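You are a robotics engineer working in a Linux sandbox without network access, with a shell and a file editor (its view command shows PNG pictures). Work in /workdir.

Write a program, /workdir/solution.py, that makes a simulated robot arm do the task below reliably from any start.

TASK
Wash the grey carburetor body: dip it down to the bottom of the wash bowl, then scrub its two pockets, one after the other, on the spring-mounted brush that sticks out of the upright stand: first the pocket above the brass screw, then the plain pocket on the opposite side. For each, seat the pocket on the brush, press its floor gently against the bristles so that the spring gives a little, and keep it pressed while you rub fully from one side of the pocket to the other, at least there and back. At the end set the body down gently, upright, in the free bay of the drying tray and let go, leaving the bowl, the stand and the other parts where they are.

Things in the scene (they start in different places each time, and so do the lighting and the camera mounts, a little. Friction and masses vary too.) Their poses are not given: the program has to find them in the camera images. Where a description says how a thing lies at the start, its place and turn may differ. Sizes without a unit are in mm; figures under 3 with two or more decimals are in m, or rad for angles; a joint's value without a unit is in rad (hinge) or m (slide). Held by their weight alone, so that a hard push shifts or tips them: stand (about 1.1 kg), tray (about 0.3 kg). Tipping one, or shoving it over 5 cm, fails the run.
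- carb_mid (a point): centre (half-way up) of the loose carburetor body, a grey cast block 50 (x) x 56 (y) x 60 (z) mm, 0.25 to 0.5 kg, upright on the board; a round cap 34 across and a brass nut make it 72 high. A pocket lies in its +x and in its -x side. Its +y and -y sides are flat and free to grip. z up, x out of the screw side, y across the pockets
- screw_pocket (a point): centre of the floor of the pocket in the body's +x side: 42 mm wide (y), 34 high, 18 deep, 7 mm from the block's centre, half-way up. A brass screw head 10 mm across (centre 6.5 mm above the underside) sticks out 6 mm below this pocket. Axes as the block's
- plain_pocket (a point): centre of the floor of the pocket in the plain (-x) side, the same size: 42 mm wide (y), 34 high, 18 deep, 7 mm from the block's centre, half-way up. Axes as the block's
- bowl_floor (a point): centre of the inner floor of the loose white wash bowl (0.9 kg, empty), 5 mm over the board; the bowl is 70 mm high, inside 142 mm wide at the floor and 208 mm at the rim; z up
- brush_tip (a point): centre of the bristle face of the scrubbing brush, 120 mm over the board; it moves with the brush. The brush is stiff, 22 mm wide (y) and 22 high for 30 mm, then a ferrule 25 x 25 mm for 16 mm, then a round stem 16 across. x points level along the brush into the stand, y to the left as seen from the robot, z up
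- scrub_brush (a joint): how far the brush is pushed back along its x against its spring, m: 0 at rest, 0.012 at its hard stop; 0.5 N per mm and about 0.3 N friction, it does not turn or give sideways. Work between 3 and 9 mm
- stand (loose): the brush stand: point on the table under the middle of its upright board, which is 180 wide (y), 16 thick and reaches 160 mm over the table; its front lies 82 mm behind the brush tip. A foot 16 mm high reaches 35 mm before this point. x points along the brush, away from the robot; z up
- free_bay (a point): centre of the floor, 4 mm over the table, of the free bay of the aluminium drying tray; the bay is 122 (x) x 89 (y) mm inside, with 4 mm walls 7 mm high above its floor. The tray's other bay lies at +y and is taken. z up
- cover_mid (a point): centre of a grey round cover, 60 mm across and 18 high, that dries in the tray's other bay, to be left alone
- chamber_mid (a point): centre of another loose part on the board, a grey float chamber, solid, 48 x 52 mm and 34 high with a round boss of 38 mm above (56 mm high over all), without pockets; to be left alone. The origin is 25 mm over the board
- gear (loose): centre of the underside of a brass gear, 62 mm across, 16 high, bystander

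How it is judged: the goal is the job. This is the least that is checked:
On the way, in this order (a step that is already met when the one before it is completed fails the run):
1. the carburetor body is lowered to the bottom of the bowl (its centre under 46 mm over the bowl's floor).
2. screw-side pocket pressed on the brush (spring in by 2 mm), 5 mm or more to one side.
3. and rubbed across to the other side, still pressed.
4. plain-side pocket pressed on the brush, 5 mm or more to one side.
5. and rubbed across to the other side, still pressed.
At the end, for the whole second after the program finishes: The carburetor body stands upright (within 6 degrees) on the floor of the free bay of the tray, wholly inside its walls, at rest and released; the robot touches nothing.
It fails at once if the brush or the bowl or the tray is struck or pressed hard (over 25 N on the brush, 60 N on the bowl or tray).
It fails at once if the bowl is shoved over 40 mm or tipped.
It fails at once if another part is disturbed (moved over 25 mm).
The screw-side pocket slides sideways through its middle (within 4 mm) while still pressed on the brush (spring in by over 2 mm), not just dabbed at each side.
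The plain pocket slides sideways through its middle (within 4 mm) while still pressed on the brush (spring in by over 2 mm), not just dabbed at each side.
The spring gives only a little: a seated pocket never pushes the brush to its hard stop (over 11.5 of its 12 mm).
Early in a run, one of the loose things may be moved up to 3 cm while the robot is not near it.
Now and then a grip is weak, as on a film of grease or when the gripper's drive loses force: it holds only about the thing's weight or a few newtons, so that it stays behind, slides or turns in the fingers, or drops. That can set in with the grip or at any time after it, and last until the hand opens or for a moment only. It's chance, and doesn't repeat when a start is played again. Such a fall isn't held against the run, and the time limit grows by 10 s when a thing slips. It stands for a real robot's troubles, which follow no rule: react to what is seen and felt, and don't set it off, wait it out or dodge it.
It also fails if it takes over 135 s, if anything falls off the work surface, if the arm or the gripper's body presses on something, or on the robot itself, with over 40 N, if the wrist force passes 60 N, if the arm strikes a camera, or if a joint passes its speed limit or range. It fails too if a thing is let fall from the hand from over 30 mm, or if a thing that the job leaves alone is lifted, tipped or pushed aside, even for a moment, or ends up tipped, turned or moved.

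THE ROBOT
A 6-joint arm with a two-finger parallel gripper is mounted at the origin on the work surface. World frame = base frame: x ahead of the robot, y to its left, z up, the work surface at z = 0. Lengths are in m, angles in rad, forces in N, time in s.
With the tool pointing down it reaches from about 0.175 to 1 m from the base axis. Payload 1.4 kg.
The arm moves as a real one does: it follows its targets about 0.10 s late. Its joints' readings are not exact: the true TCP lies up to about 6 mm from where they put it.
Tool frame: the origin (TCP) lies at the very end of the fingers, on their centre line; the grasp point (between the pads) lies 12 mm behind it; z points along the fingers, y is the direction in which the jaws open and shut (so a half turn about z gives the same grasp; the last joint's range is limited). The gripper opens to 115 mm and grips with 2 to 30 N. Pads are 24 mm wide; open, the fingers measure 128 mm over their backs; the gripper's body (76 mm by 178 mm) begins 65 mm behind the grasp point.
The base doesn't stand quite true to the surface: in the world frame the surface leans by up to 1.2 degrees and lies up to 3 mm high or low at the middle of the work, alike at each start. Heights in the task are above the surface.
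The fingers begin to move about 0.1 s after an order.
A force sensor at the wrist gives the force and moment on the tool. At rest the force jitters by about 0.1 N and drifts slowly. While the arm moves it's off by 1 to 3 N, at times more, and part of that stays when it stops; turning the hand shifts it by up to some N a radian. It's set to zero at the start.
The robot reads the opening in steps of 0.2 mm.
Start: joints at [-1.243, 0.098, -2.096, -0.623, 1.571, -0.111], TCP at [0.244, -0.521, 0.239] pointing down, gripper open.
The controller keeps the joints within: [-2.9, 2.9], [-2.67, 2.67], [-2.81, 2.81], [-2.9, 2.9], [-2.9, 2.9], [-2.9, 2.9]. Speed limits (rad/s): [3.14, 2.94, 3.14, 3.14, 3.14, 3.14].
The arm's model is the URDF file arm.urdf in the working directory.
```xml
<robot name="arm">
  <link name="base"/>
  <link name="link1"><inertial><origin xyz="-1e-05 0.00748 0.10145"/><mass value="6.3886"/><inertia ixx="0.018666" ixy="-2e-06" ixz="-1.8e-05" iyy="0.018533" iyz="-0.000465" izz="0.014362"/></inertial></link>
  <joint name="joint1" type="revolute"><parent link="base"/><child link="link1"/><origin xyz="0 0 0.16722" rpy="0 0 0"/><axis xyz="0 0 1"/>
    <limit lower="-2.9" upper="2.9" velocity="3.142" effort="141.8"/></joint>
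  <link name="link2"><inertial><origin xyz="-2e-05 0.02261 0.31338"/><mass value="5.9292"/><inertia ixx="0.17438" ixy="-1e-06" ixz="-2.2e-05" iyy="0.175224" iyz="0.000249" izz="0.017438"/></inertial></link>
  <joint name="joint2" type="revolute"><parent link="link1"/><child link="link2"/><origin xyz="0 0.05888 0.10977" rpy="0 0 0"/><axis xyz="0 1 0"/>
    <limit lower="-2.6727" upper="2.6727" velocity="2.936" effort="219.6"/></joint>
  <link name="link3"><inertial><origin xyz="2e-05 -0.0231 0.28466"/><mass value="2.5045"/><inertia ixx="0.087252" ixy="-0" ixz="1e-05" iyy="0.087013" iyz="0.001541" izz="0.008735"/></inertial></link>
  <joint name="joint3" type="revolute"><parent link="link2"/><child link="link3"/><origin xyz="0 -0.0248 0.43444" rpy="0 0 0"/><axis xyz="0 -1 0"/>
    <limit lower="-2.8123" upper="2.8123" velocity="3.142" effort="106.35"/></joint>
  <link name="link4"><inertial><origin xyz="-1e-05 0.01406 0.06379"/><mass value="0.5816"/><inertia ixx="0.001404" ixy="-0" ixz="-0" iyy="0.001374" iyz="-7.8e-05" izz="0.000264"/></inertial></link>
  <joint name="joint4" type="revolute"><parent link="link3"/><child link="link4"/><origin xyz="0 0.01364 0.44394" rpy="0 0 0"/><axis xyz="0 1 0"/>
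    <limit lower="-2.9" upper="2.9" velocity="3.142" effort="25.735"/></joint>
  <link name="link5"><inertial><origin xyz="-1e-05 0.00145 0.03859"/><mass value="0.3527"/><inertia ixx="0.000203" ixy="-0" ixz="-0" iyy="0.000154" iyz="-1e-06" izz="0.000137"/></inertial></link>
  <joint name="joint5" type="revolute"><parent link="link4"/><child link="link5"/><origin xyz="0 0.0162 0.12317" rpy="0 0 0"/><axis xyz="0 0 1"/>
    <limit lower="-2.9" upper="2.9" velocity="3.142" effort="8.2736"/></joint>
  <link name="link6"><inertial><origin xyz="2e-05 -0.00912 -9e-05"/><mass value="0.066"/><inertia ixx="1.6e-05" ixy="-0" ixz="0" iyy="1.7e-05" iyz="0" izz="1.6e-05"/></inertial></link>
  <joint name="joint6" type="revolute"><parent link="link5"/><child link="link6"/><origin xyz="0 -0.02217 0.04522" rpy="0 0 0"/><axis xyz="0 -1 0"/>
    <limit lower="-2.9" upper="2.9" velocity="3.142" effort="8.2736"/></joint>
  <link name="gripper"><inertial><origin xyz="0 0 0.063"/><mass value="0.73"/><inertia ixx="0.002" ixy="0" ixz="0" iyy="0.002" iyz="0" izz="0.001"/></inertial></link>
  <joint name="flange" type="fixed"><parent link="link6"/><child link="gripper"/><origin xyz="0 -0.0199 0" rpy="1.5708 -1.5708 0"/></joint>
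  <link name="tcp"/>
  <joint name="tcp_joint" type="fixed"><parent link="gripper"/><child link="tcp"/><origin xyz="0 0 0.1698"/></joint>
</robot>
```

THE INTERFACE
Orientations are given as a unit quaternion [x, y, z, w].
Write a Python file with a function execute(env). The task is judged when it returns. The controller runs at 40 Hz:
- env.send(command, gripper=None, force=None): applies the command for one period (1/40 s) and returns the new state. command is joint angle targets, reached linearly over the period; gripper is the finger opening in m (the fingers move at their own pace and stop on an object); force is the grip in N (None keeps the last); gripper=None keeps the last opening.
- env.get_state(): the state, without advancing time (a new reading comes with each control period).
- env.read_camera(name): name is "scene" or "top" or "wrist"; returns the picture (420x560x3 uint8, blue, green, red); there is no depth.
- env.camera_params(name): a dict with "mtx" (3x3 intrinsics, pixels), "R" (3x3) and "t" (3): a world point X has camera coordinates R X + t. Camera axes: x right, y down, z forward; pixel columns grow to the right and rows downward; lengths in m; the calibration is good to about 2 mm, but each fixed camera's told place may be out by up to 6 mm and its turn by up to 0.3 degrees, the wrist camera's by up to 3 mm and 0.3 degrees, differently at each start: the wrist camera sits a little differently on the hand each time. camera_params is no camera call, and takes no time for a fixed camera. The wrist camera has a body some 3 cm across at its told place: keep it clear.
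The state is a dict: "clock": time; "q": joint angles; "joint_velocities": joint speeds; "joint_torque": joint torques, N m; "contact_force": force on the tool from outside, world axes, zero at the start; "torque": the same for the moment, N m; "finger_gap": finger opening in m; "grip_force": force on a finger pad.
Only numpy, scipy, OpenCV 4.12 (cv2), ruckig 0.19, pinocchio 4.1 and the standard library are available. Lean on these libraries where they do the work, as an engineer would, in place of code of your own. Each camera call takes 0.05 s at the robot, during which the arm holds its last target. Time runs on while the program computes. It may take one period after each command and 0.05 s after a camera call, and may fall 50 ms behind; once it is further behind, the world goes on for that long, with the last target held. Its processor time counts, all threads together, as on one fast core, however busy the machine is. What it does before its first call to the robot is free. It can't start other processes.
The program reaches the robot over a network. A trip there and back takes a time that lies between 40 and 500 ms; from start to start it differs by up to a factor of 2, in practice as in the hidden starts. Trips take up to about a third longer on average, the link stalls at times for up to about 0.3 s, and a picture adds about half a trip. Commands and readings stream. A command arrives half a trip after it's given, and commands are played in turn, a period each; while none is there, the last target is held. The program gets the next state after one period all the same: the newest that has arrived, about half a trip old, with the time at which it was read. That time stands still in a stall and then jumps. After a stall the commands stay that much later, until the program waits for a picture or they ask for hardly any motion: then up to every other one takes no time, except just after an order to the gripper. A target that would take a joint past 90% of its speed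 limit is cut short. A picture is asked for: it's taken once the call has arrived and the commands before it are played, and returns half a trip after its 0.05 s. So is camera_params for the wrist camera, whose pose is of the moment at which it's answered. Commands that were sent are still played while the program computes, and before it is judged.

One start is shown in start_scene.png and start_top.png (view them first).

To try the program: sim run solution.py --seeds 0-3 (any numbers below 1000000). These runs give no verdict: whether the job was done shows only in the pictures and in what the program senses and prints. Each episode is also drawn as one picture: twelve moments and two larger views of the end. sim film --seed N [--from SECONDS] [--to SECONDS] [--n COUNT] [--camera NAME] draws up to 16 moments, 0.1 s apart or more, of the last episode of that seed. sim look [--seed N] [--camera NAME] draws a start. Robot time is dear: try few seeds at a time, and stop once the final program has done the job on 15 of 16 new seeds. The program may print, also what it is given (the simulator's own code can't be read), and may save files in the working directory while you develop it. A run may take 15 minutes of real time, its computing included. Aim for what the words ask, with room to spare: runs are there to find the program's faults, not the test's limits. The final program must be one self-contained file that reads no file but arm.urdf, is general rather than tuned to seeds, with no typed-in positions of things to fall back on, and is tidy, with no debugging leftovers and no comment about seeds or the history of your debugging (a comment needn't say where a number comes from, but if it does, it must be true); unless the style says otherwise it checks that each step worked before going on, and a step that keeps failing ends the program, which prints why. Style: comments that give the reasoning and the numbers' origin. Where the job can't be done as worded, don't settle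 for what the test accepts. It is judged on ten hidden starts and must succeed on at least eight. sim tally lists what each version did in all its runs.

View /workdir/start_scene.png

View /workdir/start_top.png

```bash
cd /workdir; ls -la; sim --help; sim run --help; sim look --help; sim film --help; nproc; python3 -V
```

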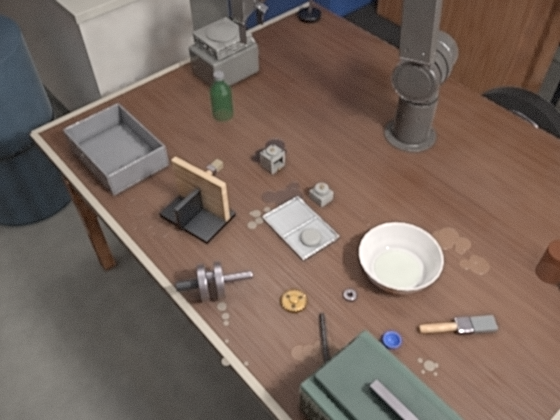

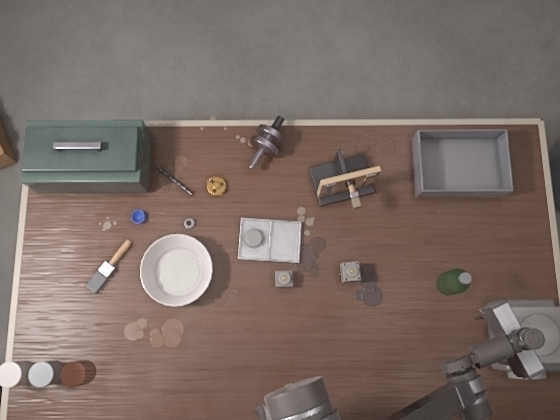

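```text
total 632
drwxr-xr-x  3 agent agent   4096 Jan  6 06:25 .
drwxr-xr-x 23 root  root    4096 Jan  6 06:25 ..
-rw-r--r--  1 agent agent   3050 Jan  1  1970 arm.urdf
drwxr-xr-x  2 agent agent   4096 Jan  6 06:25 pics
-rw-r--r--  1 agent agent 338924 Jan  1  1970 start_scene.png
-rw-r--r--  1 agent agent 287342 Jan  1  1970 start_top.png
usage: sim [-h] {run,look,film,tally} ...

positional arguments:
  {run,look,film,tally}

options:
  -h, --help            show this help message and exit
usage: sim run [-h] [--seeds SEEDS] [--film] program

positional arguments:
  program

options:
  -h, --help     show this help message and exit
  --seeds SEEDS
  --film
usage: sim look [-h] [--seed SEED] [--camera CAMERA]

options:
  -h, --help       show this help message and exit
  --seed SEED
  --camera CAMERA
usage: sim film [-h] [--seed SEED] [--from START] [--to STOP] [--n N]
                [--camera CAMERA]

options:
  -h, --help       show this help message and exit
  --seed SEED
  --from START
  --to STOP
  --n N
  --camera CAMERA
4
Python 3.13.15
```

```bash
cd /workdir; cat arm.urdf | head -5; for s in 0 1 2 3 4 5; do sim look --seed $s --camera top; done; sim look --seed 0 --camera wrist; sim look --seed 0; ls pics; sim tally
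```

```text
<robot name="arm">
  <link name="base"/>
  <link name="link1"><inertial><origin xyz="-1e-05 0.00748 0.10145"/><mass value="6.3886"/><inertia ixx="0.018666" ixy="-2e-06" ixz="-1.8e-05" iyy="0.018533" iyz="-0.000465" izz="0.014362"/></inertial></link>
  <joint name="joint1" type="revolute"><parent link="base"/><child link="link1"/><origin xyz="0 0 0.16722" rpy="0 0 0"/><axis xyz="0 0 1"/>
    <limit lower="-2.9" upper="2.9" velocity="3.142" effort="141.8"/></joint>
picture: /workdir/pics/look_1.png
picture: /workdir/pics/look_2.png
picture: /workdir/pics/look_3.png
picture: /workdir/pics/look_4.png
picture: /workdir/pics/look_5.png
picture: /workdir/pics/look_6.png
picture: /workdir/pics/look_7.png
picture: /workdir/pics/look_8.png
look_1.png
look_2.png
look_3.png
look_4.png
look_5.png
look_6.png
look_7.png
look_8.png
no runs yet
```

```bash
cd /workdir; python3 -c "
import cv2,numpy as np
I=[cv2.imread(f'pics/look_{i}.png') for i in range(1,9)]
print([i.shape for i in I])
cv2.imwrite('m.png',np.vstack([np.hstack(I[0:3]),np.hstack(I[3:6])]))
"
```

View /workdir/m.png

View /workdir/pics/look_7.png

```text
[(420, 560, 3), (420, 560, 3), (420, 560, 3), (420, 560, 3), (420, 560, 3), (420, 560, 3), (420, 560, 3), (420, 560, 3)]
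```

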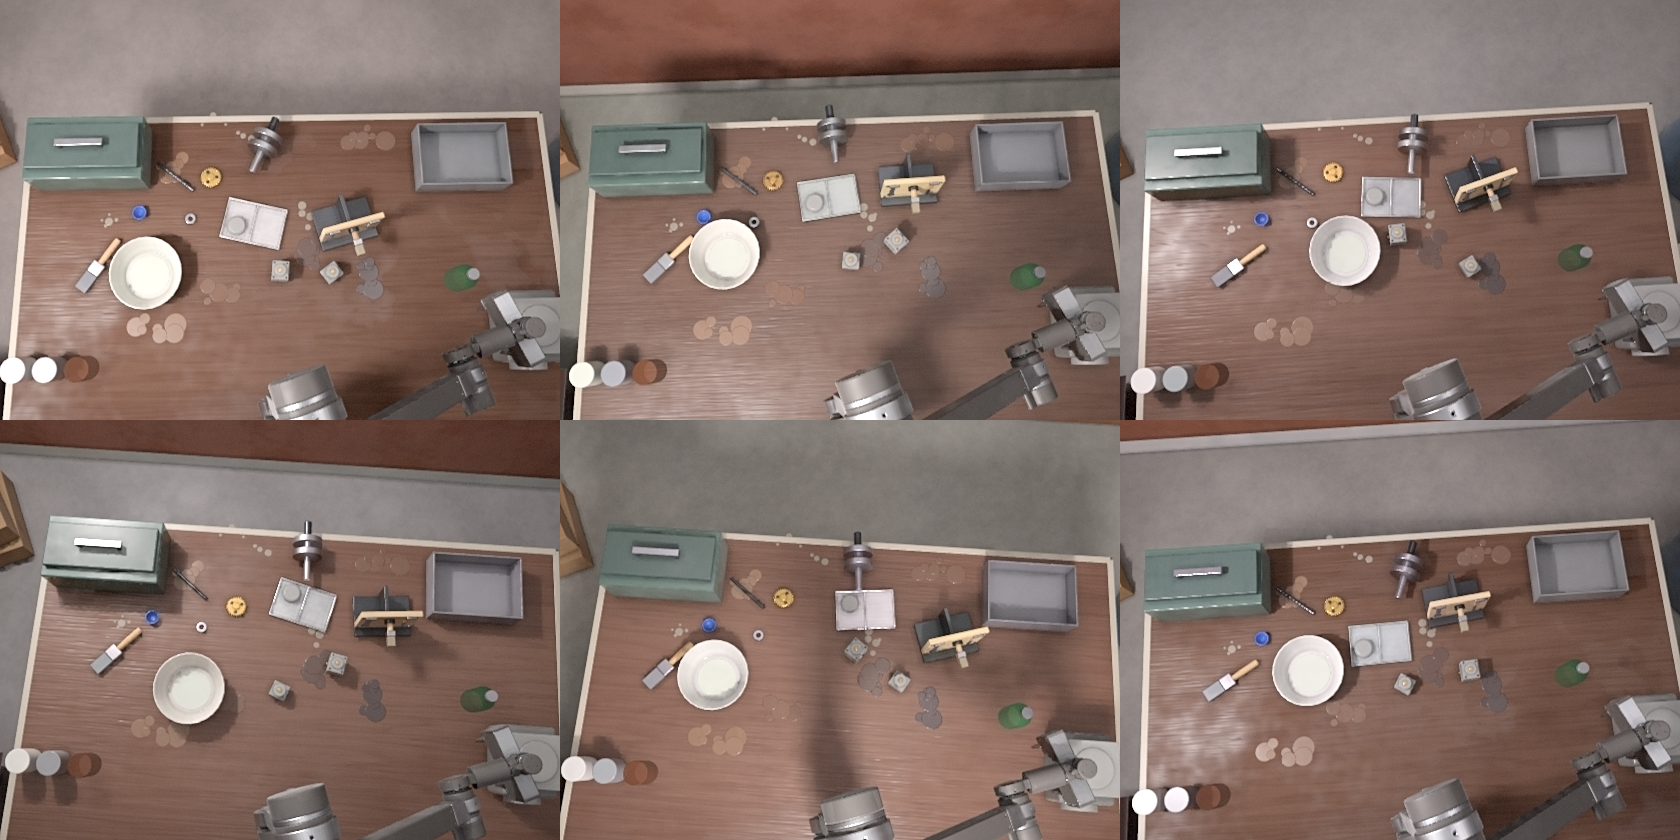

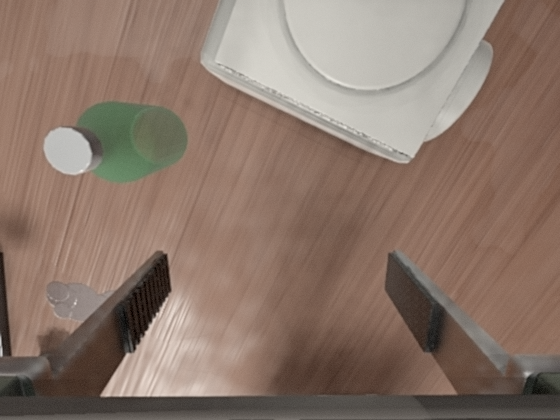

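```bash
cd /workdir; mkdir -p d; cat > p0.py <<'E'
import numpy as np, cv2, pinocchio as pin, time,pickle
def execute(env):
    np.set_printoptions(precision=4,suppress=True)
    m=pin.buildModelFromUrdf('arm.urdf');d=m.createData()
    s=env.get_state();print(s)
    pin.framesForwardKinematics(m,d,np.array(s['q']));T=d.oMf[m.getFrameId('tcp')].homogeneous;print(T)
    for n in ['scene','top','wrist']:
        c=env.camera_params(n);R=np.array(c['R']);t=np.array(c['t']);print(n,c,-R.T@t, env.get_state()['clock'])
        im=env.read_camera(n);print(env.get_state()['clock'])
    C=np.eye(4);C[:3,:3]=R.T;C[:3,3]=-R.T@t
    print(np.linalg.inv(T)@C)
    q=np.array(s['q'])
    for i in range(20):
        s=env.send(q);print(s['clock'],np.array(s['q']),np.array(s['contact_force']),np.array(s['torque']),s['finger_gap'])
E
sim run p0.py --seeds 0
```

```text
seed 0: ran (4.08 s)
  peaks (forces smoothed over 0.04 s; joint_speed as a share of its limit): {'wrist_N': 0.04, 'joint_speed': 0.0}
  printed:
    {'clock': 0.0, 'q': array([-1.2434,  0.0979, -2.0972, -0.6224,  1.5708, -0.1114]), 'joint_velocities': array([ 0.0005, -0.0004, -0.0014,  0.0019, -0.0008,  0.0002]), 'joint_torque': array([ -0.0199, -20.9088,  14.1168,  -2.2901,  -0.0038,   0.0037]), 'contact_force': array([0., 0., 0.]), 'torque': array([-0.0001, -0.0012,  0.0008]), 'grip_force': 0.0, 'finger_gap': 0.115107}
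    [[ 0.4249 -0.9053 -0.0006  0.244 ]
     [-0.9053 -0.4249  0.0017 -0.5198]
     [-0.0018 -0.0002 -1.      0.2377]
     [ 0.      0.      0.      1.    ]]
    scene {'mtx': array([[557.4335,   0.    , 282.6058],
           [  0.    , 557.4335, 217.8852],
           [  0.    ,   0.    ,   1.    ]]), 'R': array([[-0.7629,  0.6464,  0.0147],
           [ 0.4969,  0.6007, -0.6263],
           [-0.4137, -0.4705, -0.7794]]), 't': array([ 0.4006, -0.2737,  1.8558])} [1.2093 0.7786 1.2691] 0.0
    0.375
    top {'mtx': array([[553.7732,   0.    , 272.74  ],
           [  0.    , 553.7732, 211.9924],
           [  0.    ,   0.    ,   1.    ]]), 'R': array([[-0.0189, -0.9998, -0.0088],
           [-0.9752,  0.0204, -0.2202],
           [ 0.2203,  0.0044, -0.9754]]), 't': array([0.0613, 0.6067, 1.629 ])} [0.234  0.0418 1.7231] 0.375
    0.9833
    wrist {'mtx': array([[308.5551,   0.    , 278.1846],
           [  0.    , 308.5551, 208.7579],
           [  0.    ,   0.    ,   1.    ]]), 'R': array([[-0.9057, -0.424 ,  0.0006],
           [-0.406 ,  0.8677,  0.2867],
           [-0.1221,  0.2594, -0.958 ]]), 't': array([-0.001 ,  0.5127,  0.5572])} [ 0.2753 -0.5898  0.3868] 1.3083
    1.95
    [[-0.0009 -0.9585 -0.285   0.0764]
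     [ 1.     -0.0011  0.0005  0.0014]
     [-0.0008 -0.285   0.9585 -0.1492]
     [ 0.      0.      0.      1.    ]]
    1.9667 [-1.2434  0.0979 -2.0972 -0.6224  1.5708 -0.1114] [ 0.0508 -0.0256  0.0075] [-0.004   0.0193 -0.002 ] 0.115107
    1.9917 [-1.2434  0.0979 -2.0972 -0.6224  1.5708 -0.1114] [ 0.0172  0.1052 -0.008 ] [-0.005   0.0081  0.0074] 0.115107
    2.0333 [-1.2434  0.0979 -2.0972 -0.6224  1.5708 -0.1114] [0.0816 0.0594 0.01  ] [-0.0072  0.014   0.0117] 0.115107
    2.0583 [-1.2434  0.0979 -2.0972 -0.6224  1.5708 -0.1114] [0.0341 0.0677 0.0051] [-0.0081 -0.0046  0.0177] 0.115107
    2.0833 [-1.2434  0.0979 -2.0972 -0.6224  1.5708 -0.1114] [ 0.0027 -0.0935  0.0676] [ 0.0166 -0.0103 -0.0009] 0.115107
    2.0833 [-1.2434  0.0979 -2.0972 -0.6224  1.5708 -0.1114] [ 0.0027 -0.0935  0.0676] [ 0.0166 -0.0103 -0.0009] 0.115107
    2.1 [-1.2434  0.0979 -2.0972 -0.6224  1.5708 -0.1114] [ 0.036  -0.0266 -0.0141] [ 0.0028 -0.0357 -0.0207] 0.115107
    2.125 [-1.2434  0.0979 -2.0972 -0.6224  1.5708 -0.1114] [-0.0358 -0.0141 -0.0569] [-0.0109  0.0165 -0.001 ] 0.115107
    2.15 [-1.2434  0.0979 -2.0972 -0.6224  1.5708 -0.1114] [ 0.0262  0.0502 -0.1155] [-0.0122  0.0195 -0.0066] 0.115107
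    2.2 [-1.2434  0.0979 -2.0972 -0.6224  1.5708 -0.1114] [-0.0523  0.0175 -0.0528] [0.0123 0.0014 0.0131] 0.115107
    2.2167 [-1.2434  0.0979 -2.0972 -0.6224  1.5708 -0.1114] [ 0.0062  0.0244 -0.0473] [-0.0166 -0.0018  0.0067] 0.115107
    2.225 [-1.2434  0.0979 -2.0972 -0.6224  1.5708 -0.1114] [-0.028   0.1036  0.0296] [ 0.0027 -0.0045 -0.0095] 0.115107
    2.25 [-1.2434  0.0979 -2.0972 -0.6224  1.5708 -0.1114] [-0.0592  0.094  -0.0825] [ 0.0016 -0.0153 -0.0058] 0.115107
    2.275 [-1.2434  0.0979 -2.0972 -0.6224  1.5708 -0.1114] [-0.0019  0.1475 -0.0429] [0.0075 0.0106 0.0089] 0.115107
    2.3167 [-1.2434  0.0979 -2.0972 -0.6224  1.5708 -0.1114] [ 0.0614  0.0166 -0.0957] [-0.0072 -0.0039  0.0178] 0.115107
    2.3417 [-1.2434  0.0979 -2.0972 -0.6224  1.5708 -0.1114] [ 0.0816  0.0299 -0.0138] [0.0133 0.0025 0.007 ] 0.115107
    2.3667 [-1.2434  0.0979 -2.0972 -0.6224  1.5708 -0.1114] [-0.0883  0.093  -0.0893] [ 0.002  -0.0117  0.0161] 0.115107
    2.3917 [-1.2434  0.0979 -2.0972 -0.6224  1.5708 -0.1114] [ 0.0941 -0.0755 -0.1529] [-0.0145 -0.0129  0.0023] 0.115107
    2.4167 [-1.2434  0.0979 -2.0973 -0.6224  1.5708 -0.1114] [ 0.0218 -0.0183 -0.1692] [-0.0014  0.0111 -0.0087] 0.115107
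    2.4417 [-1.2434  0.0979 -2.0974 -0.6224  1.5708 -0.1114] [-0.0215  0.1064 -0.0783] [-0.0083 -0.0105 -0.0013] 0.115107
seed 0 drawn, picture: /workdir/pics/film_1_0.png
1 run
```

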